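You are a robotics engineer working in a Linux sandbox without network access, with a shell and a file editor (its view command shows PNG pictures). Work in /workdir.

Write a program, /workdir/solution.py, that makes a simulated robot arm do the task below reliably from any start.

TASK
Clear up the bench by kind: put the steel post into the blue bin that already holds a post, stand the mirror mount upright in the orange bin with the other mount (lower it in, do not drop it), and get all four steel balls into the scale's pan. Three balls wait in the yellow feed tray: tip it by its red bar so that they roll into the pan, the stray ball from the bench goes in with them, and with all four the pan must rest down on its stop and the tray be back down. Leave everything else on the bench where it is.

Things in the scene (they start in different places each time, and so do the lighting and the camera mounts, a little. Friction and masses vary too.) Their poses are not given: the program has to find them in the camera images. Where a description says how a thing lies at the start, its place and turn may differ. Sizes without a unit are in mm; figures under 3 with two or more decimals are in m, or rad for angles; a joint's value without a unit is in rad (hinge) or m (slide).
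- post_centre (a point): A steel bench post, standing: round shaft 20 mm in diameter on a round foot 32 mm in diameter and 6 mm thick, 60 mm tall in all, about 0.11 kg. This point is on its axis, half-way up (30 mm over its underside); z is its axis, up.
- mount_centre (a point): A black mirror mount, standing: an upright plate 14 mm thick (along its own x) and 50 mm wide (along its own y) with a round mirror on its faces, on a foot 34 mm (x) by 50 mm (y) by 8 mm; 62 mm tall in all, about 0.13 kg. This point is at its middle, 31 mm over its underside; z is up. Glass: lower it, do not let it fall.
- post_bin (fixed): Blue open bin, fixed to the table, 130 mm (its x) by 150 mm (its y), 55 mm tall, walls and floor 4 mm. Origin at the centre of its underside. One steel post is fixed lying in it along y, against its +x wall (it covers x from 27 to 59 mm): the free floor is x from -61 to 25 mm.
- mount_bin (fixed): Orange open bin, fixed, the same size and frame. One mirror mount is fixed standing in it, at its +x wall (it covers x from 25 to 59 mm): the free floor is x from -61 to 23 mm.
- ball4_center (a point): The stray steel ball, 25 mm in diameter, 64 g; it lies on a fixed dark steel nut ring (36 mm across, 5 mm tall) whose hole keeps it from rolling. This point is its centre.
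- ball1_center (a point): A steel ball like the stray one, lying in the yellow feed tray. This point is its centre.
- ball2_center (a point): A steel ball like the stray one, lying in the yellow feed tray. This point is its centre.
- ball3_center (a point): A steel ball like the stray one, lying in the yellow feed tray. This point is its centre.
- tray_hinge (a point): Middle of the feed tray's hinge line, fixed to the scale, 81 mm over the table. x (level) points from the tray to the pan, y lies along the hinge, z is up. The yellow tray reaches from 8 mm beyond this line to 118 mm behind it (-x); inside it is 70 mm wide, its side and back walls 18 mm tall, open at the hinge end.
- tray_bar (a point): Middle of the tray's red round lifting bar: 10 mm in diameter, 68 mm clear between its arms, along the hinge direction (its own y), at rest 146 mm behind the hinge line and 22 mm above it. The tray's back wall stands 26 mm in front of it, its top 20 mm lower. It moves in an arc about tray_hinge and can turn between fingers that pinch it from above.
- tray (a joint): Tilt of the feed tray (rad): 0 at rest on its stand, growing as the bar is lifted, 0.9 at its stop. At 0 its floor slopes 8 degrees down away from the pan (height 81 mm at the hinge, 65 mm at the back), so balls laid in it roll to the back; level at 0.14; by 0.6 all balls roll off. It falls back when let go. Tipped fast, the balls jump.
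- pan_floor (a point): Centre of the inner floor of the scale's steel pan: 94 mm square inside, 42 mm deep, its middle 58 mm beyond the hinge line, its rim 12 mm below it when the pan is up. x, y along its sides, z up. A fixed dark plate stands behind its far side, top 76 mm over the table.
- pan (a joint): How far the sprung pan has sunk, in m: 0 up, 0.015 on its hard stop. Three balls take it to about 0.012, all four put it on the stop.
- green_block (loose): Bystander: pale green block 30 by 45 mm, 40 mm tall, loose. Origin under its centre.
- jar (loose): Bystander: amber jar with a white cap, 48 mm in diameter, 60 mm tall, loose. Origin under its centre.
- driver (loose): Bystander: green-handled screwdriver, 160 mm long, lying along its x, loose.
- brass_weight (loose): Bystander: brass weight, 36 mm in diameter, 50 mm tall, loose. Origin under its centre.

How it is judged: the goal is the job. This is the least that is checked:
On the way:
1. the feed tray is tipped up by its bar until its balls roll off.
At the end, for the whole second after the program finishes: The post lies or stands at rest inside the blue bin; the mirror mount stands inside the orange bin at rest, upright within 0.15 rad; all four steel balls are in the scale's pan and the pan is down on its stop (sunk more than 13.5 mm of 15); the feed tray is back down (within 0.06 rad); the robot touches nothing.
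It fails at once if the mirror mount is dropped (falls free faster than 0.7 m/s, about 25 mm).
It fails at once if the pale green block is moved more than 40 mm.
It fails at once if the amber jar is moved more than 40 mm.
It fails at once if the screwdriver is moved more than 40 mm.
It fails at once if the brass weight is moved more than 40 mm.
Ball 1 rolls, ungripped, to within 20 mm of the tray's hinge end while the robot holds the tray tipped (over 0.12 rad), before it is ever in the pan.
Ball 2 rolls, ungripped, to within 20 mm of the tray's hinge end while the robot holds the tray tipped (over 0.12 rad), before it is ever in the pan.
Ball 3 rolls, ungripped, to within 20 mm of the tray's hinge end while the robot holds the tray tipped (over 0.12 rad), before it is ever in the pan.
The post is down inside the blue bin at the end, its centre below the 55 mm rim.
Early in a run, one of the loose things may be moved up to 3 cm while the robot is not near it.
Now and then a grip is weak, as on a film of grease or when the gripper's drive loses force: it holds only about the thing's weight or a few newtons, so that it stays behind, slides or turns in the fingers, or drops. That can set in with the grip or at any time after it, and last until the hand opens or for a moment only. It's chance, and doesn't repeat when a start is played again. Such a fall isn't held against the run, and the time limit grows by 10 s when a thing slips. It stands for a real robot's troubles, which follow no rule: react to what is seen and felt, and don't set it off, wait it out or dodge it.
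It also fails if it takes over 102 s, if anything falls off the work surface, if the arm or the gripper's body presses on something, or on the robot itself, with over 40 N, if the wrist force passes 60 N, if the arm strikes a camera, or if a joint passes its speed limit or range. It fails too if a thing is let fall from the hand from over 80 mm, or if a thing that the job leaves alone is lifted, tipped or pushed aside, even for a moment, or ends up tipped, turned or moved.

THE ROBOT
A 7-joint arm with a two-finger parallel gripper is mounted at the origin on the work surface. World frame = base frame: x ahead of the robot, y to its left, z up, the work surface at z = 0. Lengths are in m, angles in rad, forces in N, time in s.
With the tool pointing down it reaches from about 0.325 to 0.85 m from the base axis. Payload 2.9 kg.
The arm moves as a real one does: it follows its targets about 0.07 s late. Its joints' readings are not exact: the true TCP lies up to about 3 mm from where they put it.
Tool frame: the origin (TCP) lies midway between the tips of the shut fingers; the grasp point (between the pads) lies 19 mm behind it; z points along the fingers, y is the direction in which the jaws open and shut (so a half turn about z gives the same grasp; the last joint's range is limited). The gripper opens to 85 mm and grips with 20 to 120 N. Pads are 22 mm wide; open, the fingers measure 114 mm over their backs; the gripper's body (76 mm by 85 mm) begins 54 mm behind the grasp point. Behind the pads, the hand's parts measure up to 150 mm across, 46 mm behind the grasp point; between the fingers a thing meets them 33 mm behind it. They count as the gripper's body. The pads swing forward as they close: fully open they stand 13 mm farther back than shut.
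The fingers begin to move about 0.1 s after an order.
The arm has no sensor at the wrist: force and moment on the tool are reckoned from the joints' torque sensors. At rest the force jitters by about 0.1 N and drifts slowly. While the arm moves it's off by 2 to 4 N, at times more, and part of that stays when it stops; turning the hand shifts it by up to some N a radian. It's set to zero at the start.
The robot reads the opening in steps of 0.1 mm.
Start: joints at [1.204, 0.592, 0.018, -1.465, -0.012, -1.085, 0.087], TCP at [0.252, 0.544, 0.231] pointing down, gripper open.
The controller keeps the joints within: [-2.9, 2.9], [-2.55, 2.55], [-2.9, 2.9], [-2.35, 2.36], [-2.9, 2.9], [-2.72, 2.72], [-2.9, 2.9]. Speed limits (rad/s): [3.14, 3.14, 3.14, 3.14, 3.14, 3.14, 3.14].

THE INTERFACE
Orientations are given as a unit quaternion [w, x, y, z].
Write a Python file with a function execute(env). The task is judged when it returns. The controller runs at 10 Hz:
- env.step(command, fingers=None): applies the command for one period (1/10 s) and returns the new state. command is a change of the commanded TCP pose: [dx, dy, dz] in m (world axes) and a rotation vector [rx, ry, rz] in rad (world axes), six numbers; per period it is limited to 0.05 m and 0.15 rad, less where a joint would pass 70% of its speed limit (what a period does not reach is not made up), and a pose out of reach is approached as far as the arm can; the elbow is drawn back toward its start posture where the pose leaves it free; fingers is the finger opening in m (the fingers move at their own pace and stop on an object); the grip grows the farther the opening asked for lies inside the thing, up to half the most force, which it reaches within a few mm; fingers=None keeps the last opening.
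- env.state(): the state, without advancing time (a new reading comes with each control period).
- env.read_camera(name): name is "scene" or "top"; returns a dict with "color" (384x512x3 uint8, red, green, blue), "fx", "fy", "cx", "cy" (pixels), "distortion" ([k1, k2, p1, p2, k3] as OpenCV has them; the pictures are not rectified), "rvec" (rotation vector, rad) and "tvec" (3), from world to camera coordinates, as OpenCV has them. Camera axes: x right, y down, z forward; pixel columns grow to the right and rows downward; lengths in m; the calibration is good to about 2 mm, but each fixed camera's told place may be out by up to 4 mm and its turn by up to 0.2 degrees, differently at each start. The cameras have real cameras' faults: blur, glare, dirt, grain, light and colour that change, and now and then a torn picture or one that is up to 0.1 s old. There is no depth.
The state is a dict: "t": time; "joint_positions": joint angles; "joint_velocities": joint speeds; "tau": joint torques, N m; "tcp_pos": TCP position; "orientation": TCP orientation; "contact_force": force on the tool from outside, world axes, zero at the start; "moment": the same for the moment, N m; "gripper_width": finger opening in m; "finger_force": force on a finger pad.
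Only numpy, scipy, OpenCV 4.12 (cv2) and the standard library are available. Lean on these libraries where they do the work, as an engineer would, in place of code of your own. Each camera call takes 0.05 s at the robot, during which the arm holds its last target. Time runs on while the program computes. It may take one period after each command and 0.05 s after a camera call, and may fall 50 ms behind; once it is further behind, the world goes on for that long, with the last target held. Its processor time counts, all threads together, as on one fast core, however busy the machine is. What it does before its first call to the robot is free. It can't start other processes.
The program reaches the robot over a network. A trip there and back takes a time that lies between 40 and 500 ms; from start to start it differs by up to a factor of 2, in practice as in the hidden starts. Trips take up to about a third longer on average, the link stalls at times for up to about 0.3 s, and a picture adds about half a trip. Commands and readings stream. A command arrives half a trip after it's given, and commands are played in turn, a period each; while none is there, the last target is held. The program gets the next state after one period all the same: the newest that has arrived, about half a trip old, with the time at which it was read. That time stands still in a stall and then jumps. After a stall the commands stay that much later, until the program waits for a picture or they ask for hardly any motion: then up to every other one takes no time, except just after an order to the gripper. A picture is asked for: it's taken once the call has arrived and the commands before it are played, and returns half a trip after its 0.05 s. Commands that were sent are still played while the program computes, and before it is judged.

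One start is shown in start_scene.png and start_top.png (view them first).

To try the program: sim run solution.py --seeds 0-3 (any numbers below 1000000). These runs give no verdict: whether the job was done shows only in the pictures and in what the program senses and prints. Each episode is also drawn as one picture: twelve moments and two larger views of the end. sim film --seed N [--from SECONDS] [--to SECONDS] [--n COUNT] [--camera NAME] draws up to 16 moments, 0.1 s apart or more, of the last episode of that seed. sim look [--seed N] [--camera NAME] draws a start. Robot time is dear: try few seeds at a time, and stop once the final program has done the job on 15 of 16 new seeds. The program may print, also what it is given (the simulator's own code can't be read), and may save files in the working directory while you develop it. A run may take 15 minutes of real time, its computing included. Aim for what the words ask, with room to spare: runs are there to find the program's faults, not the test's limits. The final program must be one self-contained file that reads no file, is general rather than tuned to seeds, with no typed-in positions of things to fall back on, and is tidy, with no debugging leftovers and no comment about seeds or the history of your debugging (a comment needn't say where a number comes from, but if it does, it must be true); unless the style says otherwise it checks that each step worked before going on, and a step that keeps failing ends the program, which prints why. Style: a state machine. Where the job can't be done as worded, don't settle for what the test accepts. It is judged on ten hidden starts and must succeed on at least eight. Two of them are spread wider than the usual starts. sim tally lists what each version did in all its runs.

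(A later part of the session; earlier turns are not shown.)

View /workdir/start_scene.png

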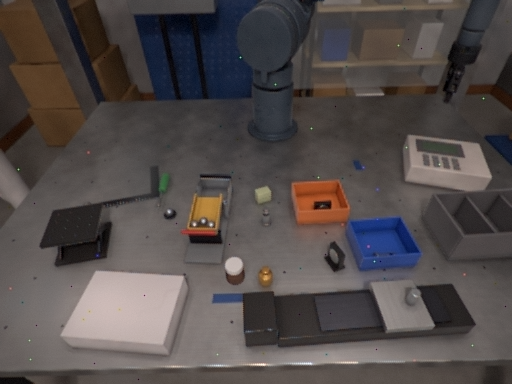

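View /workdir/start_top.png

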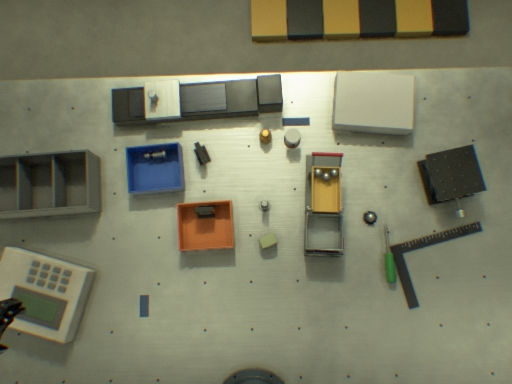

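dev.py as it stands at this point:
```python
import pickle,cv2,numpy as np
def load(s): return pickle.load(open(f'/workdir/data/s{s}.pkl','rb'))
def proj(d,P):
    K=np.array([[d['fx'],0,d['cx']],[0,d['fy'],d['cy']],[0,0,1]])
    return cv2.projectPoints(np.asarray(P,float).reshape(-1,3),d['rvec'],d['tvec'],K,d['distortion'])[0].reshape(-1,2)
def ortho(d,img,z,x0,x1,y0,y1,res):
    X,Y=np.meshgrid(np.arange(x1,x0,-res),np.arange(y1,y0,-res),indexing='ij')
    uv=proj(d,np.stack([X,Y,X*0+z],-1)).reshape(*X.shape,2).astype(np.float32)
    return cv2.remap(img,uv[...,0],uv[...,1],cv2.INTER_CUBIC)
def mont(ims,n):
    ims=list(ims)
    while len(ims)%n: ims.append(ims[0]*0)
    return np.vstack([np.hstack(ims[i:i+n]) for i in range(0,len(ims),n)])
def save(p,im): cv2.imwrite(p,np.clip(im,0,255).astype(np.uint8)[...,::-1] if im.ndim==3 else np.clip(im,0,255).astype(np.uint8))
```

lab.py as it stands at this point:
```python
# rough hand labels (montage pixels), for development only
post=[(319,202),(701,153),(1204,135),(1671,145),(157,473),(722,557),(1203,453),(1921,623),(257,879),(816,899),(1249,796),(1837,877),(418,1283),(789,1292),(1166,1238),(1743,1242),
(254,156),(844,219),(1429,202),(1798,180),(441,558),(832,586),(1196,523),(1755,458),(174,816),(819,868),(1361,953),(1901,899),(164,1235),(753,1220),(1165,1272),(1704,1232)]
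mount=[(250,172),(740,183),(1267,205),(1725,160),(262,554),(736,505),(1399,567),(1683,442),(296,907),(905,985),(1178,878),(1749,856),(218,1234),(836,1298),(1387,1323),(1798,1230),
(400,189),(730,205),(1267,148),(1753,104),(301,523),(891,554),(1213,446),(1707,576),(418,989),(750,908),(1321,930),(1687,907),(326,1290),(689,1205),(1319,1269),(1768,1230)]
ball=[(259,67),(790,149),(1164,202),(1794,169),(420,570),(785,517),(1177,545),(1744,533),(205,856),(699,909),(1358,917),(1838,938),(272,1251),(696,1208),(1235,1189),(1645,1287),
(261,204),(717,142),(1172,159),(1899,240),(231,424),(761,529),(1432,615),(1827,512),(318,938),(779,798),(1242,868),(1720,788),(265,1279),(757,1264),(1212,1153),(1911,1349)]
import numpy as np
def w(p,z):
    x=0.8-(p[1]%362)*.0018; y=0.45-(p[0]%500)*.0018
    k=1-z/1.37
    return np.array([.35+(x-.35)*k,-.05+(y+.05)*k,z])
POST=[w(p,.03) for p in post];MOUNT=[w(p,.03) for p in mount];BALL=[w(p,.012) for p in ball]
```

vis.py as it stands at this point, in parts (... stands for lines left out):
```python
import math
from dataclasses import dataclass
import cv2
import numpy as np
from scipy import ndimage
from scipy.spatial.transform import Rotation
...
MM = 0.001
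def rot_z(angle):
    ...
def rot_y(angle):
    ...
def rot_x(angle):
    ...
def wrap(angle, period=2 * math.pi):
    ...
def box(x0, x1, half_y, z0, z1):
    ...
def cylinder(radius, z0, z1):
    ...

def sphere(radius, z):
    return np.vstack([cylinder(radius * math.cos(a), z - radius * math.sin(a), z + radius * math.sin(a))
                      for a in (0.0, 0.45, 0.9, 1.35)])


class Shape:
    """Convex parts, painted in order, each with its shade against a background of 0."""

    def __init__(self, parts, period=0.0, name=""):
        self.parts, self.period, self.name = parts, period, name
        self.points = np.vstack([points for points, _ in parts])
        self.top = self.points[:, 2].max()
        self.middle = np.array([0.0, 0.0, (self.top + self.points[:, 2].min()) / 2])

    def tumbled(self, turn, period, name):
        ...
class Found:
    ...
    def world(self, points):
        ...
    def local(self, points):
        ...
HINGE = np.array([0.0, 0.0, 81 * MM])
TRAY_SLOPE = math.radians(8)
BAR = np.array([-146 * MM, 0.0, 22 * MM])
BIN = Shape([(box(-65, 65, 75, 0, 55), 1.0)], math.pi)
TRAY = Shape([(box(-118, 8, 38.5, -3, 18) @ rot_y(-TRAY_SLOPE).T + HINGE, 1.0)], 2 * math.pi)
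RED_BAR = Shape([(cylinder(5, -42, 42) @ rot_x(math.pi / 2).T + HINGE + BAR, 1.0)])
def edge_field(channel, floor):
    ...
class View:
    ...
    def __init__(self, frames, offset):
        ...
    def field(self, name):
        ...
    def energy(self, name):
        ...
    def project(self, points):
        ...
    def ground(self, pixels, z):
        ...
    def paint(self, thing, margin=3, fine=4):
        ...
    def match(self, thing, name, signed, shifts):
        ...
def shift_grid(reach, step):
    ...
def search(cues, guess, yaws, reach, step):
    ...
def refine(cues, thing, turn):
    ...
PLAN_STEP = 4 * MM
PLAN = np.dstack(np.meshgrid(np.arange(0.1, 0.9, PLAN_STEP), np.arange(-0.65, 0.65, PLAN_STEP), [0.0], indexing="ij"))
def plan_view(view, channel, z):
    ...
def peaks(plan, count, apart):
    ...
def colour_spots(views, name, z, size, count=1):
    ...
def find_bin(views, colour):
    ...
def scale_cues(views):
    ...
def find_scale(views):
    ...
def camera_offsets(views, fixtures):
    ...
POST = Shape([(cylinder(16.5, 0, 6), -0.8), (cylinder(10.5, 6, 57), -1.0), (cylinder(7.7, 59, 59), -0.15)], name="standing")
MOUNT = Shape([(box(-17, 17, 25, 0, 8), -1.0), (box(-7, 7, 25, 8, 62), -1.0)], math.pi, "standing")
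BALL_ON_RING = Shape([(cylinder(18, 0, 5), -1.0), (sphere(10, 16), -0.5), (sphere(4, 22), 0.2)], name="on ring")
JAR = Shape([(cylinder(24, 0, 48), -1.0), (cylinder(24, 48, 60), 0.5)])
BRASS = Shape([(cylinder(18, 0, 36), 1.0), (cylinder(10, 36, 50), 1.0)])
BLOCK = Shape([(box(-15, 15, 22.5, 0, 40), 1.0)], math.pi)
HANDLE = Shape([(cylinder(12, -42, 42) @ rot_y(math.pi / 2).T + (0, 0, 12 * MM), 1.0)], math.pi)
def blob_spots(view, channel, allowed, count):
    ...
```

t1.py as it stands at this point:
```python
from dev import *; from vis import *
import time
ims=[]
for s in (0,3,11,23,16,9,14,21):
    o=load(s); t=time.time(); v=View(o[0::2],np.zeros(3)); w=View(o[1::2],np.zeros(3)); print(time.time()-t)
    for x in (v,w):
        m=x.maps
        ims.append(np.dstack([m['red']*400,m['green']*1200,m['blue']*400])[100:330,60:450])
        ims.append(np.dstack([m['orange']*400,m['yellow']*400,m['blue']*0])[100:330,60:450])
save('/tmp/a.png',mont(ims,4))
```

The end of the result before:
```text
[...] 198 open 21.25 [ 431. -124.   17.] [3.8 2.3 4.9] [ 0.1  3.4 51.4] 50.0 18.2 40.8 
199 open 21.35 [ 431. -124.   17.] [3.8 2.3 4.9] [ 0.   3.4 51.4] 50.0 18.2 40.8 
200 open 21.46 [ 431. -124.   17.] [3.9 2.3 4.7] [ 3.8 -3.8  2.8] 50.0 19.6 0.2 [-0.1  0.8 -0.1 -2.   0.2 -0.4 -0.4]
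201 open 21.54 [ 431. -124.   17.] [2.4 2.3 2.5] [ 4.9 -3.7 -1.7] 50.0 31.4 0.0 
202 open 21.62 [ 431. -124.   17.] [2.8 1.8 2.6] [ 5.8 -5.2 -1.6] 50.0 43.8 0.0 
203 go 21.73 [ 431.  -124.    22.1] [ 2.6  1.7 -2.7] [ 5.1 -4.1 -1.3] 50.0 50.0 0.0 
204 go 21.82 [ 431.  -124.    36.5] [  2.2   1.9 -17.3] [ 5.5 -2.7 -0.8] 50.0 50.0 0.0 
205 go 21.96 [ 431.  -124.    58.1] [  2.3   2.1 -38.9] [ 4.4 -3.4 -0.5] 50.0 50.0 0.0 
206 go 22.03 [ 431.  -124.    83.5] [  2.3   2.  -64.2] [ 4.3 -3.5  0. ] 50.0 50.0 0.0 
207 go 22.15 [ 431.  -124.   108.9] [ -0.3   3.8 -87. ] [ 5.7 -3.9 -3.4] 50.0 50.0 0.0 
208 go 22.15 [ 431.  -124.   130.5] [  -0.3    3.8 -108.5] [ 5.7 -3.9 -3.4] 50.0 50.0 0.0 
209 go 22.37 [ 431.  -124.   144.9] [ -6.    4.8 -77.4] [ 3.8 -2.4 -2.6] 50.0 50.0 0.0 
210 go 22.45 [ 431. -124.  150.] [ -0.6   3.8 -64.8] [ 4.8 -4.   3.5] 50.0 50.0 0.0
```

```bash
cd /workdir; python3 -c "
import pickle,numpy as np
from scipy.optimize import least_squares
from scipy.spatial.transform import Rotation as R
L=[s for *_,s in pickle.load(open('exp1.pkl','rb'))]
Q=np.array([s['joint_positions'] for s in L]);P=np.array([s['tcp_pos'] for s in L]);O=R.from_quat([s['orientation'] for s in L],scalar_first=True)
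import itertools
for sg in itertools.product((1,-1),repeat=3):
  r=R.identity(len(Q)); Rs=[]
  for i,(ax,s) in enumerate(zip('zyzyzyz',(1,1,sg[0],-1,sg[1],-1,sg[2]))):
    r=r*R.from_euler(ax,s*Q[:,i:i+1]); Rs.append(r)
  e=(r.inv()*O); sd=(e*e[0].inv()).magnitude().max()
  if sd<.02:
    A=np.stack([np.tile([0,0,1.],(len(Q),1)),Rs[1].apply([0,0,1]),Rs[3].apply([0,0,1]),Rs[5].apply([0,0,1]),Rs[0].apply([0,1,0]),Rs[2].apply([0,1,0]),Rs[4].apply([0,1,0]),Rs[2].apply([1,0,0]),Rs[3].apply([1,0,0])],-1).reshape(-1,9)
    x=np.linalg.lstsq(A,P.ravel(),rcond=None)[0]; print(sg,sd,e[0].as_rotvec(),x.round(4),abs(A@x-P.ravel()).max())
"
```

```text
(1, 1, 1) 7.611066962946367e-16 [ 3.80802872e-16  8.85588075e-17 -3.14158011e+00] [ 0.3713  0.4755  0.3737  0.3591  0.1266 -0.0993 -0.074   0.      0.    ] 9.992007221626409e-16
```

```bash
cd /workdir; cat > solution.py <<'E'
"""Clear up the bench by kind: tip the feed tray, then put away the stray ball, the post and the mount.

Things are found by matching the outlines of simple solid models against the edges in both cameras.
A state machine looks at the bench after every step and does whatever is still undone, so a thing
that slipped, fell over or was moved is simply found again and picked up where it lies.
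"""
import math
from dataclasses import dataclass, replace
from enum import Enum, auto

import cv2
import numpy as np
from scipy import ndimage
from scipy.spatial.transform import Rotation

cv2.setNumThreads(1)
MM = 0.001
PERIOD = 0.1
UP = np.array([0.0, 0.0, 1.0])


class Failure(Exception):
    """The job cannot go on; the message says why."""


# ---------------------------------------------------------------- geometry

def rot_x(angle):
    c, s = math.cos(angle), math.sin(angle)
    return np.array([[1.0, 0.0, 0.0], [0.0, c, -s], [0.0, s, c]])


def rot_y(angle):
    c, s = math.cos(angle), math.sin(angle)
    return np.array([[c, 0.0, s], [0.0, 1.0, 0.0], [-s, 0.0, c]])


def rot_z(angle):
    c, s = math.cos(angle), math.sin(angle)
    return np.array([[c, -s, 0.0], [s, c, 0.0], [0.0, 0.0, 1.0]])


def wrap(angle, period=2 * math.pi):
    return (angle + period / 2) % period - period / 2


def azimuth(point):
    return math.atan2(point[1], point[0])


def apart(a, b):
    """Distance along the table."""
    return math.hypot(a[0] - b[0], a[1] - b[1])


def mm(*values):
    return MM * np.array(values, float)


def box(x0, x1, half_y, z0, z1):
    """Corners of a box that is given in mm."""
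    return mm(*[(x, y, z) for x in (x0, x1) for y in (-half_y, half_y) for z in (z0, z1)])


def cylinder(radius, z0, z1):
    """Rim points of an upright cylinder that is given in mm."""
    turn = np.linspace(0, 2 * math.pi, 16, endpoint=False)
    return mm(*[(radius * math.cos(a), radius * math.sin(a), z) for a in turn for z in (z0, z1)])


def sphere(radius, z):
    return np.vstack([cylinder(radius * math.cos(a), z - radius * math.sin(a), z + radius * math.sin(a))
                      for a in (0.0, 0.45, 0.9, 1.35)])


class Shape:
    """Convex parts, painted in order, each with its shade against a background of 0.

    period is the turn about z after which it looks the same; 0 for a round shape.
    """

    def __init__(self, parts, period=0.0, name=""):
        self.parts, self.period, self.name = parts, period, name
        self.points = np.vstack([points for points, _ in parts])
        self.low, self.high = self.points.min(0), self.points.max(0)
        self.middle = (self.low + self.high) / 2
        self.turn, self.shift = np.eye(3), np.zeros(3)

    def tumbled(self, turn, name, marks=()):
        """The same solid, turned and laid on the table, with marks painted on it."""
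        points = self.points @ turn.T
        shift = (points.min(0) + points.max(0)) / 2
        shift[2] = points[:, 2].min()
        parts = [(points, -1.0) for points, _ in self.parts] + list(marks)
        shape = Shape([(points @ turn.T - shift, shade) for points, shade in parts], 2 * math.pi, name)
        shape.turn, shape.shift = turn, shift
        return shape

    def solid(self):
        """The bare silhouette, as a hole in a coloured background."""
        return Shape([(points, -1.0) for points, _ in self.parts], self.period)


@dataclass
class Found:
    """A shape at a pose; pos is the point under it, on whatever it rests on."""
    shape: Shape
    pos: np.ndarray
    yaw: float = 0.0
    score: float = 0.0

    def world(self, points):
        return np.asarray(points) @ rot_z(self.yaw).T + self.pos

    def local(self, points):
        return (np.asarray(points) - self.pos) @ rot_z(self.yaw)


@dataclass
class Prism:
    """An obstacle that stands on the table: a rectangle grown by a radius, up to a height."""
    centre: np.ndarray
    yaw: float
    half: np.ndarray
    top: float
    radius: float = 0.0

    @staticmethod
    def of(frame, x0, x1, y0, y1, top):
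        """From limits in mm, in the frame of a found thing."""
        return Prism(frame.world(mm((x0 + x1) / 2, (y0 + y1) / 2, 0)), frame.yaw, mm(x1 - x0, y1 - y0) / 2, top * MM)

    @staticmethod
    def around(thing, spare=3 * MM):
        shape = thing.shape
        half = (shape.high - shape.low)[:2] / 2
        half, radius = (half, spare) if shape.period else (np.zeros(2), half[0] + spare)
        return Prism(thing.world(shape.middle), thing.yaw, half, thing.pos[2] + shape.high[2], radius)

    def sideways(self, points):
        over = np.abs((points[..., :2] - self.centre[:2]) @ rot_z(self.yaw)[:2, :2]) - self.half
        x, y = over[..., 0], over[..., 1]
        return np.hypot(np.maximum(x, 0), np.maximum(y, 0)) + np.minimum(np.maximum(x, y), 0) - self.radius

    def distance(self, points):
        side, above = self.sideways(points), points[..., 2] - self.top
        return np.where(above > 0, np.hypot(np.maximum(side, 0), above), side)


def clearance(points, prisms):
    """Least distance from a cloud of points to any of the prisms, up to 50 mm."""
    centre = points.mean(0)
    size = np.linalg.norm(points[:, :2] - centre[:2], axis=1).max() + 50 * MM
    return min([50 * MM] + [prism.distance(points).min() for prism in prisms
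                            if apart(prism.centre, centre) < size + math.hypot(*prism.half) + prism.radius])


# ---------------------------------------------------------------- the things on the bench

HINGE = mm(0, 0, 81)
BAR = mm(-146, 0, 22)  # from the hinge, at rest
BAR_SIZE = 10 * MM
TRAY_SLOPE = math.radians(8)
PAN_FLOOR = mm(58, 0, 27)  # with the pan up
PAN_SINK = 4 * MM  # for each ball
BIN_FLOOR = 4 * MM
FREE_FLOOR = (-61 * MM, 23 * MM)

BIN = Shape([(box(-65, 65, 75, 0, 55), 1.0)], math.pi)
TRAY = Shape([(box(-118, 8, 38.5, -3, 18) @ rot_y(-TRAY_SLOPE).T + HINGE, 1.0)], 2 * math.pi)
RED_BAR = Shape([(cylinder(5, -42, 42) @ rot_x(math.pi / 2).T + HINGE + BAR, 1.0)])

POST = Shape([(cylinder(16, 0, 6), -0.8), (cylinder(10.5, 6, 57), -1.0), (cylinder(7.7, 59, 60), -0.15)],
             name="standing")
POST_LIT = Shape([(cylinder(16, 0, 6), -0.35), (cylinder(10, 6, 37), 0.0), (cylinder(10, 37, 43), -1.0),
                  (cylinder(10.5, 43, 60), 0.0)])
POST_LYING = POST.tumbled(rot_y(math.pi / 2 + math.atan2(6, 52)), "lying")

MOUNT = Shape([(box(-17, 17, 25, 0, 8), -1.0), (box(-7, 7, 25, 8, 62), -1.0)], math.pi, "standing")
MIRROR = cylinder(18, -7, -7) @ rot_y(math.pi / 2).T + mm(0, 0, 36)
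FACE_DOWN = math.pi / 2 + math.atan2(10, 54)
MOUNT_ON_FACE = MOUNT.tumbled(rot_y(FACE_DOWN), "on its face", [(MIRROR, 0.0)])
MOUNT_ON_EDGE = MOUNT.tumbled(rot_y(math.pi / 2) @ rot_z(math.pi / 2), "on its edge")

RING = Shape([(cylinder(18, 0, 5), -1.0), (cylinder(10, 3, 3), 0.0)])
BALL_ON_RING = Shape([(cylinder(18, 0, 5), -1.0), (sphere(10, 16), -0.5), (sphere(4, 22), 0.2)], name="on its ring")
BALL = Shape([(sphere(12.5, 12.5), -1.0), (sphere(8, 16), -0.3), (sphere(4, 21), 0.6)], name="loose")

JAR = Shape([(cylinder(24, 0, 48), -1.0), (cylinder(24, 48, 60), 0.3)])
BRASS = Shape([(cylinder(18, 0, 36), 1.0), (cylinder(10, 36, 50), 1.0)])
BLOCK = Shape([(box(-15, 15, 22.5, 0, 40), 1.0)], math.pi)
HANDLE = Shape([(cylinder(12, -40, 40) @ rot_y(math.pi / 2).T + mm(0, 0, 12), 1.0)], math.pi)


# ---------------------------------------------------------------- pictures

def edge_field(channel, floor):
    """A picture's gradient with its strength compressed: as a vector, and with its angle doubled (no sign)."""
    gx = cv2.Sobel(channel, cv2.CV_32F, 1, 0, scale=1 / 8)
    gy = cv2.Sobel(channel, cv2.CV_32F, 0, 1, scale=1 / 8)
    size = cv2.magnitude(gx, gy) + 1e-9
    gain = 1 / np.sqrt(size + floor)
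    return (cv2.merge([gx * gain, gy * gain]),
            cv2.merge([(gx * gx - gy * gy) * gain / size, 2 * gx * gy * gain / size]))


def white_balanced(picture):
    """The picture with the local colour of its grey areas taken out."""
    small = cv2.resize(picture, None, fx=0.25, fy=0.25, interpolation=cv2.INTER_AREA) + 5
    grey = small.mean(2, keepdims=True)
    cast = np.median((small / grey)[len(small) // 3:].reshape(-1, 3), axis=0)
    weight = (np.abs(small / cast - grey).max(2, keepdims=True) < 0.12 * grey) * grey
    local = ((cv2.GaussianBlur(weight * small / grey, (0, 0), 6) + 1e-3 * cast)
             / (cv2.GaussianBlur(weight, (0, 0), 6)[..., None] + 1e-3))
    return (cv2.GaussianBlur(picture, (0, 0), 0.7) + 5) / cv2.resize(local, picture.shape[1::-1])


class View:
    """Frames of one camera merged into maps of lightness and colour, with the camera's geometry."""

    def __init__(self, frames, offset):
        told = frames[0]
        rotation = cv2.Rodrigues(np.asarray(told["rvec"], float))[0]
        matrix = np.array([[told["fx"], 0, told["cx"]], [0, told["fy"], told["cy"]], [0, 0, 1.0]])
        self.eye = -rotation.T @ np.asarray(told["tvec"], float) + offset
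        self.projection = matrix @ rotation
        picture = np.mean([frame["color"] for frame in frames], axis=0, dtype=np.float32)
        median = cv2.medianBlur(picture, 3)
        spikes = cv2.split(cv2.absdiff(picture, median))
        hot_pixels = np.maximum.reduce(spikes) - np.minimum.reduce(spikes) > 25
        picture[hot_pixels] = median[hot_pixels]
        self.picture = cv2.undistort(picture, matrix, np.asarray(told["distortion"], float))
        red, green, blue = cv2.split(white_balanced(self.picture))
        total, warm = (red + green + blue) / 3 + 15, np.maximum(red - green, 0)
        colours = {"orange": red - np.maximum(green, blue), "blue": blue - np.maximum(red, green),
                   "yellow": np.minimum(red, green) - blue - warm, "red": red - green - np.abs(green - blue),
                   "green": green - (red + blue) / 2 - 1.5 * warm, "gold": np.minimum(red, green) - blue}
        self.maps = {name: np.maximum(amount, 0) / total for name, amount in colours.items()}
        self.maps["light"] = np.log(0.25 * red + 0.6 * green + 0.15 * blue + 20)
        self.fields = {}

    def field(self, name):
        if name not in self.fields:
            signed, unsigned = edge_field(self.maps[name], 0.02)
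            self.fields[name] = signed, unsigned, signed[..., 0] ** 2 + signed[..., 1] ** 2 + 0.002
        return self.fields[name]

    def project(self, points):
        seen = (np.asarray(points) - self.eye) @ self.projection.T
        return seen[..., :2] / seen[..., 2:]

    def sample(self, name, points):
        """A map's values at a grid of points in the world."""
        return cv2.remap(self.maps[name], self.project(points).astype(np.float32), None, cv2.INTER_LINEAR,
                         borderMode=cv2.BORDER_REPLICATE)

    def paint(self, thing, margin=3, fine=4):
        """How a thing should look: a patch, the part of it that counts, and the pixel of its corner."""
        parts = [(self.project(thing.world(points)), shade) for points, shade in thing.shape.parts]
        pixels = np.vstack([points for points, _ in parts])
        corner = np.floor(pixels.min(0)).astype(int) - margin
        width, height = np.ceil(pixels.max(0)).astype(int) + margin + 1 - corner
        patch = np.zeros((height * fine, width * fine, 2), np.float32)
        for points, shade in parts:
            outline = np.round(((points - corner + 0.5) * fine - 0.5) * 16).astype(np.int32)
            cv2.fillConvexPoly(patch, cv2.convexHull(outline), (shade, 1.0), shift=4)
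        patch = cv2.resize(patch, (width, height), interpolation=cv2.INTER_AREA)
        shades, cover = cv2.split(cv2.GaussianBlur(patch, (0, 0), 0.9))
        return shades, (cover > 0.02).astype(np.float32), corner

    def match(self, thing, name, signed, shifts):
        """Correlation of the picture's edges with the thing's, for a grid of shifts of the thing."""
        patch, counts, corner = self.paint(thing)
        kind = 0 if signed else 1
        wanted = edge_field(patch, 0.05)[kind] * counts[..., None]
        middle = thing.world(thing.shape.middle)
        moves = self.project(middle + shifts) - self.project(middle)
        reach = int(np.abs(moves).max()) + 3
        edges, energy = self.field(name)[kind], self.field(name)[2]
        x0, y0 = corner - reach
        x1, y1 = corner + patch.shape[::-1] + reach
        if x0 < 0 or y0 < 0 or x1 > edges.shape[1] or y1 > edges.shape[0]:
            return np.zeros(shifts.shape[:2], np.float32)
        product = cv2.matchTemplate(edges[y0:y1, x0:x1], wanted, cv2.TM_CCORR)
        energy = cv2.matchTemplate(energy[y0:y1, x0:x1], counts, cv2.TM_CCORR)
        score = product / np.sqrt(energy * np.square(wanted).sum())
        return cv2.remap(score, (moves + reach).astype(np.float32), None, cv2.INTER_CUBIC)


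@dataclass
class Cue:
    """One way of seeing a thing: in which map, and as which shapes (the best one counts)."""
    view: View
    name: str
    weight: float = 1.0
    shapes: tuple = ()
    signed: bool = True


def shift_grid(reach, step):
    ticks = np.arange(-round(reach / step), round(reach / step) + 1) * step
    x, y = np.meshgrid(ticks, ticks)
    return np.dstack([x, y, np.zeros_like(x)])


def score_map(cues, thing, shifts):
    total = 0.0
    for cue in cues:
        total += cue.weight * np.max([cue.view.match(replace(thing, shape=shape), cue.name, cue.signed, shifts)
                                      for shape in cue.shapes or [thing.shape]], axis=0)
    return total / sum(cue.weight for cue in cues)


def best_of(tries):
    return max(tries, key=lambda found: found.score, default=None)


def search(cues, guess, yaws, reach, step):
    """The best pose near a guess."""
    shifts, tries = shift_grid(reach, step), []
    for yaw in yaws:
        score = score_map(cues, replace(guess, yaw=yaw), shifts)
        peak = np.unravel_index(score.argmax(), score.shape)
        tries.append(Found(guess.shape, guess.pos + shifts[peak], yaw, float(score[peak])))
    return best_of(tries)


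def refine(cues, thing, turn):
    for span, reach, step in ((turn, 5 * MM, MM), (turn / 3, 2 * MM, 0.4 * MM)):
        yaws = thing.yaw + span * np.linspace(-1, 1, 5) if thing.shape.period else [thing.yaw]
        thing = search(cues, thing, yaws, reach, step)
    return thing


def fit(cues, shapes, spots, reach=16 * MM, yaw_step=0.35):
    """The best of the shapes near any of the spots: sought with the first cue, settled with all."""
    tries = [search(cues(shape)[:1], Found(shape, spot), np.arange(0, shape.period or yaw_step, yaw_step),
                    reach, 2 * MM) for shape in shapes for spot in spots]
    tries.sort(key=lambda found: -found.score)
    return best_of([refine(cues(found.shape), found, yaw_step / 2) for found in tries[:3]
                    if found.score > tries[0].score - 0.2])


PLAN_STEP = 4 * MM
PLAN = np.dstack(np.meshgrid(np.arange(0.1, 0.88, PLAN_STEP), np.arange(-0.6, 0.6, PLAN_STEP), [0.0], indexing="ij"))


def peaks(plan, count, spacing):
    """Table points of the highest local maxima of a map over PLAN, best first."""
    size = 2 * round(spacing / PLAN_STEP) + 1
    rows, columns = np.nonzero((plan >= cv2.dilate(plan, np.ones((size, size)))) & (plan > 0))
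    order = np.argsort(-plan[rows, columns])[:count]
    return list(PLAN[rows[order], columns[order]])


def colour_spots(views, name, z, size, count=1, allowed=1.0):
    """Where the cameras agree on a patch of colour at level z."""
    seen = [cv2.GaussianBlur(view.sample(name, PLAN + z * UP), (0, 0), size / 4 / PLAN_STEP) + 0.01 for view in views]
    return peaks(np.prod(seen, axis=0) * allowed, count, size)


def blob_map(view):
    """High over PLAN where something compact lies: a place with edges in every direction."""
    _, edges = edge_field(view.sample("light", PLAN + 20 * MM * UP), 0.02)
    size = cv2.magnitude(*cv2.split(edges))
    lined_up = cv2.magnitude(*cv2.split(cv2.GaussianBlur(edges * size[..., None], (0, 0), 3)))
    return cv2.GaussianBlur(cv2.GaussianBlur(size * size, (0, 0), 3) - lined_up, (0, 0), 2)


def outside(prisms, margin):
    """Mask over PLAN of the places farther than a margin from all the prisms."""
    mask = np.ones(PLAN.shape[:2], bool)
    for prism in prisms:
        size = math.hypot(*prism.half) + prism.radius + margin
        (x0, x1), (y0, y1) = (np.searchsorted(ticks, (middle - size, middle + size))
                              for ticks, middle in zip((PLAN[:, 0, 0], PLAN[0, :, 1]), prism.centre))
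        mask[x0:x1, y0:y1] &= prism.sideways(PLAN[x0:x1, y0:y1]) > margin
    return mask
E
cat > p2.py <<'E'


# ---------------------------------------------------------------- what is where

def colour_cues(views, name):
    return [Cue(view, name) for view in views]


def scale_cues(views):
    return [Cue(view, name, shapes=(shape,)) for view in views for name, shape in (("yellow", TRAY), ("red", RED_BAR))]


def find_bin(views, colour):
    """A bin, with its +x side toward the thing that is fixed in it."""
    found = fit(lambda _: colour_cues(views, colour), [BIN], colour_spots(views, colour, 35 * MM, 130 * MM),
                30 * MM, 0.15)
    fixed = mm(*[[(x, y, 20) for x in (36, 42, 48)] for y in range(-20, 21, 5)])
    here, opposite = (views[0].sample(colour, found.world(fixed * (side, 1, 1))).mean() for side in (1, -1))
    return replace(found, yaw=wrap(found.yaw + math.pi * (here > opposite)))


def find_scale(views):
    """The frame under the tray's hinge, from the yellow tray and its red bar."""
    tray = colour_spots(views, "yellow", 80 * MM, 90 * MM)[0]
    cues, tries = scale_cues(views), [Found(TRAY, tray)]
    for bar in colour_spots(views, "red", (HINGE + BAR)[2], 40 * MM, 12):
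        if 50 * MM < apart(tray, bar) < 140 * MM:
            tries += [search(cues, Found(TRAY, bar - rot_z(yaw) @ (BAR[0], 0, 0)), [yaw], 24 * MM, 2 * MM)
                      for yaw in azimuth(tray - bar) + np.arange(-0.32, 0.33, 0.08)]
    return refine(cues, best_of(tries), 0.04)


class Bench:
    """What the cameras know of the bench."""

    RESTING = {"post": (POST, POST_LYING), "mount": (MOUNT, MOUNT_ON_FACE, MOUNT_ON_EDGE), "ball": (BALL,)}
    BIN_OF = {"post": "blue", "mount": "orange"}

    def __init__(self, env):
        self.env = env
        self.offsets = np.zeros((2, 3))
        self.views, self.first_blobs = [], None
        self.scale, self.bins, self.ring = None, {}, None
        self.bystanders = []
        self.parts = {}
        self.handled = set()

    def take_pictures(self, top=2, scene=1):
        self.views = [View([self.env.read_camera(name) for _ in range(count)], offset)
                      for name, count, offset in zip(("top", "scene"), (top, scene), self.offsets)]

    def find_fixtures(self):
        """Find the bins and the scale, and shift both cameras onto their mean idea of them."""
        scale = find_scale(self.views)
        bins = {colour: find_bin(self.views, colour) for colour in self.BIN_OF.values()}
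        fixtures = [(scale, scale_cues)] + [(found, lambda views, colour=colour: colour_cues(views, colour))
                                            for colour, found in bins.items()]
        if min(found.score for found, _ in fixtures) < 0.25:
            return False
        seen = [[search(cues([view]), found, [found.yaw], 14 * MM, 0.5 * MM).pos for view in self.views]
                for found, cues in fixtures]
        gap = np.average([scene - top for top, scene in seen], axis=0, weights=(2, 1, 1))
        share = np.array([0.43, 0.55, 0.0])
        self.offsets = np.array([gap * share, gap * (share - 1)])
        for view, offset in zip(self.views, self.offsets):
            view.eye = view.eye + offset
        self.scale, *found = (refine(cues(self.views), found, 0.03) for found, cues in fixtures)
        self.bins = dict(zip(bins, found))
        self.first_blobs = blob_map(self.views[0])
        return True

    def footprints(self):
        return [Prism.of(self.scale, -165, 115, -52, 52, 0)] + [Prism.around(found, 0.0) for found in self.bins.values()]

    def obstacles(self, besides=None):
        scale = self.scale
        prisms = [Prism.of(scale, 5, 116, -52, 52, 76), Prism.of(scale, -122, 12, -52, 52, 100),
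                  Prism.of(scale, -152, -122, -43, 43, 108), Prism.of(scale, -165, -122, -52, 52, 8)]
        for colour, found in self.bins.items():
            prisms += [Prism.of(found, *wall, 55) for wall in
                       ((-65, -61, -75, 75), (61, 65, -75, 75), (-65, 65, -75, -71), (-65, 65, 71, 75))]
            prisms.append(Prism.of(found, 25, 61, -32, 32, 66 if colour == "orange" else 36))
        others = [found for kind, found in self.parts.items() if found and kind != besides]
        return prisms + self.bystanders + [Prism.around(found) for found in others]

    def find_bystanders(self, free):
        """The four things to be left alone, as obstacles."""
        top, scene = self.views
        prisms = []

        def take(cues, shape, spots):
            nonlocal free
            found = fit(lambda _: cues, [shape], spots, 20 * MM)
            if found:
                prisms.append(Prism.around(found))
                free = free & outside(prisms[-1:], 12 * MM)
            return found

        handle = take(colour_cues(self.views, "green"), HANDLE,
                      colour_spots(self.views, "green", 15 * MM, 40 * MM, 2, free))
        if handle:
            prisms.append(Prism.of(handle, -125, 125, -6, 6, 16))
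        take(colour_cues(self.views, "gold"), BRASS, colour_spots(self.views, "gold", 30 * MM, 36 * MM, 2, free))
        take([Cue(top, "green"), Cue(scene, "green", 0.3)], BLOCK,
             colour_spots(self.views, "green", 30 * MM, 40 * MM, 3, free))
        take([Cue(scene, "light"), Cue(top, "light", signed=False)], JAR, peaks(self.blobs * free, 25, 20 * MM))
        return prisms

    def table_cues(self, shape):
        top, scene = self.views
        if shape is POST:
            return [Cue(top, "light"), Cue(scene, "light", 0.4, (POST_LIT, POST.solid()))]
        if shape is POST_LYING:
            return [Cue(top, "light", signed=False), Cue(scene, "light", 0.5, signed=False)]
        return [Cue(top, "light"), Cue(scene, "light", 0.4, signed=False)]

    def survey(self):
        """Find the bystanders and the three loose parts in the newest pictures."""
        self.blobs = blob_map(self.views[0])
        radius = np.hypot(PLAN[..., 0], PLAN[..., 1])
        free = outside(self.footprints(), 8 * MM) & (radius > 0.28)
        self.bystanders = self.find_bystanders(free)
        free &= outside(self.bystanders, 8 * MM) & (radius < 0.84)
        for kind in sorted(("ball", "mount", "post"), key=lambda kind: kind in self.handled):
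            found = self.find_handled(kind, free) if kind in self.handled else self.find_untouched(kind, free)
            self.parts[kind] = found
            if found:
                free = free & outside([Prism.around(found)], 8 * MM)
        if self.ring is None and self.parts["ball"]:
            self.ring = self.parts["ball"].pos

    def find_untouched(self, kind, free):
        shape = {"ball": BALL_ON_RING, "mount": MOUNT, "post": POST}[kind]
        if self.ring is not None and kind != "ball":
            free = free & outside([Prism.around(Found(RING, self.ring))], 8 * MM)
        spots = peaks(self.blobs * free, 30 if kind == "post" else 10, 20 * MM)
        found = fit(self.table_cues, [shape], spots)
        return found if found and found.score > 0.45 else None

    def find_handled(self, kind, free):
        return None
E
cat solution.py p2.py > sol_v.py; cat > t7.py <<'E'
from dev import *; from sol_v import *; from lab import POST as LP, MOUNT as LM, BALL as LB
import time,sys
class Env:
    def __init__(s,fr): s.fr={c:[f for f in fr if f['name']==c] for c in ('top','scene')}; s.i={'top':0,'scene':0}
    def read_camera(s,c): s.i[c]+=1; return s.fr[c][(s.i[c]-1)%len(s.fr[c])]
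def draw(b,x0=.15,x1=.88,y0=-.5,y1=.46,res=.002):
    X,Y=np.meshgrid(np.arange(x1,x0,-res),np.arange(y1,y0,-res),indexing='ij'); G=np.dstack([X,Y,X*0]); v=b.views[0]
    im=cv2.remap(v.picture,v.project(G+(0,0,.02)).astype(np.float32),None,cv2.INTER_CUBIC); im=np.clip(im*130/np.median(im),0,255).astype(np.uint8)
    for p in b.bystanders: im[abs(p.sideways(G))<.001]=(255,0,0)
    for (k,f),c in zip(sorted(b.parts.items()),((0,255,0),(255,0,255),(0,255,255))):
        if f: im[abs(Prism.around(f).sideways(G))<.001]=c
    return im
if __name__=='__main__':
  ims=[]
  for s in range(32):
    b=Bench(Env(load(s))); t=time.time(); b.take_pictures(2,2); ok=b.find_fixtures(); t1=time.time(); b.take_pictures(); b.survey(); t2=time.time()
    print(s,ok,'%.2f %.2f'%(t1-t,t2-t1),[(k,round(b.parts[k].score,2),round(apart(b.parts[k].pos,L[s])*1000)) if b.parts[k] else None for k,L in (('post',LP),('mount',LM),('ball',LB))], round(b.scale.yaw,2),[round(x.yaw,2) for x in b.bins.values()])
    ims.append(draw(b))
  save('/tmp/a.png',mont(ims[:16],4));save('/tmp/b.png',mont(ims[16:],4))
E
python3 t7.py
```

View /tmp/a.png

View /tmp/b.png

```text
0 True 0.43 0.32 [('post', 0.78, 4), ('mount', 0.78, 2), ('ball', 0.6, 192)] -3.04 [np.float64(-0.2), np.float64(0.1)]
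1 True 0.35 0.31 [('post', 0.61, 601), ('mount', 0.87, 5), ('ball', 0.9, 7)] -3.21 [np.float64(0.18), np.float64(-0.02)]
2 True 0.41 0.28 [('post', 0.72, 4), ('mount', 0.84, 4), ('ball', 0.82, 4)] -3.18 [np.float64(-0.17), np.float64(-0.19)]
3 True 0.46 0.33 [('post', 0.7, 4), ('mount', 0.76, 4), ('ball', 0.55, 130)] 3.12 [np.float64(0.03), np.float64(-0.16)]
4 True 0.46 0.29 [('post', 0.87, 3), ('mount', 0.84, 0), ('ball', 0.85, 4)] 3.1 [np.float64(-0.16), np.float64(-0.14)]
5 True 0.43 0.29 [('post', 0.76, 1), ('mount', 0.82, 1), ('ball', 0.86, 2)] -3.16 [np.float64(-0.09), np.float64(-0.18)]
6 True 0.43 0.31 [('post', 0.81, 6), ('mount', 0.84, 4), ('ball', 0.89, 3)] 3.0 [np.float64(-0.06), np.float64(-0.07)]
7 True 0.39 0.32 [('post', 0.78, 4), ('mount', 0.53, 423), ('ball', 0.86, 2)] 3.06 [np.float64(-0.11), np.float64(0.13)]
8 True 0.39 0.29 [('post', 0.75, 3), ('mount', 0.81, 6), ('ball', 0.83, 4)] -3.24 [np.float64(0.12), np.float64(-0.06)]
9 True 0.40 0.32 [('post', 0.7, 3), ('mount', 0.57, 4), ('ball', 0.83, 2)] 2.98 [np.float64(0.1), np.float64(0.17)]
10 True 0.41 0.31 [('post', 0.8, 4), ('mount', 0.81, 6), ('ball', 0.71, 1)] -3.12 [np.float64(-0.16), np.float64(0.14)]
11 True 0.44 0.34 [('post', 0.75, 5), ('mount', 0.83, 1), ('ball', 0.51, 220)] -3.11 [np.float64(-0.18), np.float64(-0.15)]
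12 True 0.40 0.31 [('post', 0.74, 2), ('mount', 0.81, 5), ('ball', 0.75, 3)] 3.01 [np.float64(-0.15), np.float64(-0.16)]
13 True 0.39 0.32 [('post', 0.65, 219), ('mount', 0.73, 5), ('ball', 0.83, 2)] 3.0 [np.float64(-0.09), np.float64(1.38)]
14 True 0.46 0.31 [('post', 0.67, 6), ('mount', 0.79, 4), ('ball', 0.78, 5)] 3.18 [np.float64(0.14), np.float64(0.09)]
15 True 0.36 0.32 [('post', 0.76, 4), ('mount', 0.86, 4), ('ball', 0.85, 2)] 3.15 [np.float64(-0.18), np.float64(-0.07)]
16 True 0.36 0.31 [('post', 0.62, 514), ('mount', 0.83, 4), ('ball', 0.76, 5)] 3.03 [np.float64(-0.07), np.float64(0.14)]
17 True 0.40 0.30 [('post', 0.83, 7), ('mount', 0.85, 7), ('ball', 0.91, 6)] 3.0 [np.float64(-0.05), np.float64(0.04)]
18 True 0.34 0.33 [('post', 0.77, 2), ('mount', 0.73, 5), ('ball', 0.53, 164)] 3.25 [np.float64(-0.18), np.float64(0.0)]
19 True 0.39 0.30 [('post', 0.77, 3), ('mount', 0.82, 3), ('ball', 0.9, 4)] 3.12 [np.float64(-0.18), np.float64(0.01)]
20 True 0.51 0.31 [('post', 0.76, 3), ('mount', 0.81, 4), ('ball', 0.88, 2)] -3.2 [np.float64(0.01), np.float64(0.21)]
21 True 0.46 0.31 [('post', 0.61, 407), ('mount', 0.79, 6), ('ball', 0.83, 3)] -3.0 [np.float64(-0.16), np.float64(-0.17)]
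22 True 0.39 0.32 [('post', 0.72, 1), ('mount', 0.84, 5), ('ball', 0.78, 1)] 3.12 [np.float64(0.06), np.float64(0.11)]
23 True 0.34 0.32 [('post', 0.77, 1), ('mount', 0.81, 2), ('ball', 0.87, 0)] 2.99 [np.float64(-0.16), np.float64(-0.12)]
24 True 0.34 0.33 [('post', 0.7, 3), ('mount', 0.79, 5), ('ball', 0.87, 3)] -3.02 [np.float64(0.0), np.float64(-0.18)]
25 True 0.42 0.31 [('post', 0.77, 5), ('mount', 0.84, 3), ('ball', 0.89, 3)] -3.18 [np.float64(-0.05), np.float64(0.11)]
26 True 0.39 0.31 [('post', 0.77, 4), ('mount', 0.51, 14), ('ball', 0.55, 179)] 3.26 [np.float64(0.08), np.float64(-0.14)]
27 True 0.43 0.29 [('post', 0.7, 375), ('mount', 0.85, 8), ('ball', 0.81, 7)] -3.04 [np.float64(-0.07), np.float64(-0.12)]
28 True 0.44 0.29 [('post', 0.79, 3), ('mount', 0.7, 4), ('ball', 0.78, 4)] 3.23 [np.float64(-0.17), np.float64(0.17)]
29 True 0.35 0.32 [('post', 0.69, 3), ('mount', 0.85, 3), ('ball', 0.84, 3)] -3.28 [np.float64(-0.11), np.float64(0.14)]
30 True 0.34 0.31 [('post', 0.66, 678), ('mount', 0.79, 8), ('ball', 0.86, 6)] -3.02 [np.float64(0.04), np.float64(-0.17)]
31 True 0.42 0.30 [('post', 0.71, 347), ('mount', 0.79, 1), ('ball', 0.83, 4)] -3.07 [np.float64(-0.01), np.float64(-0.15)]
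```

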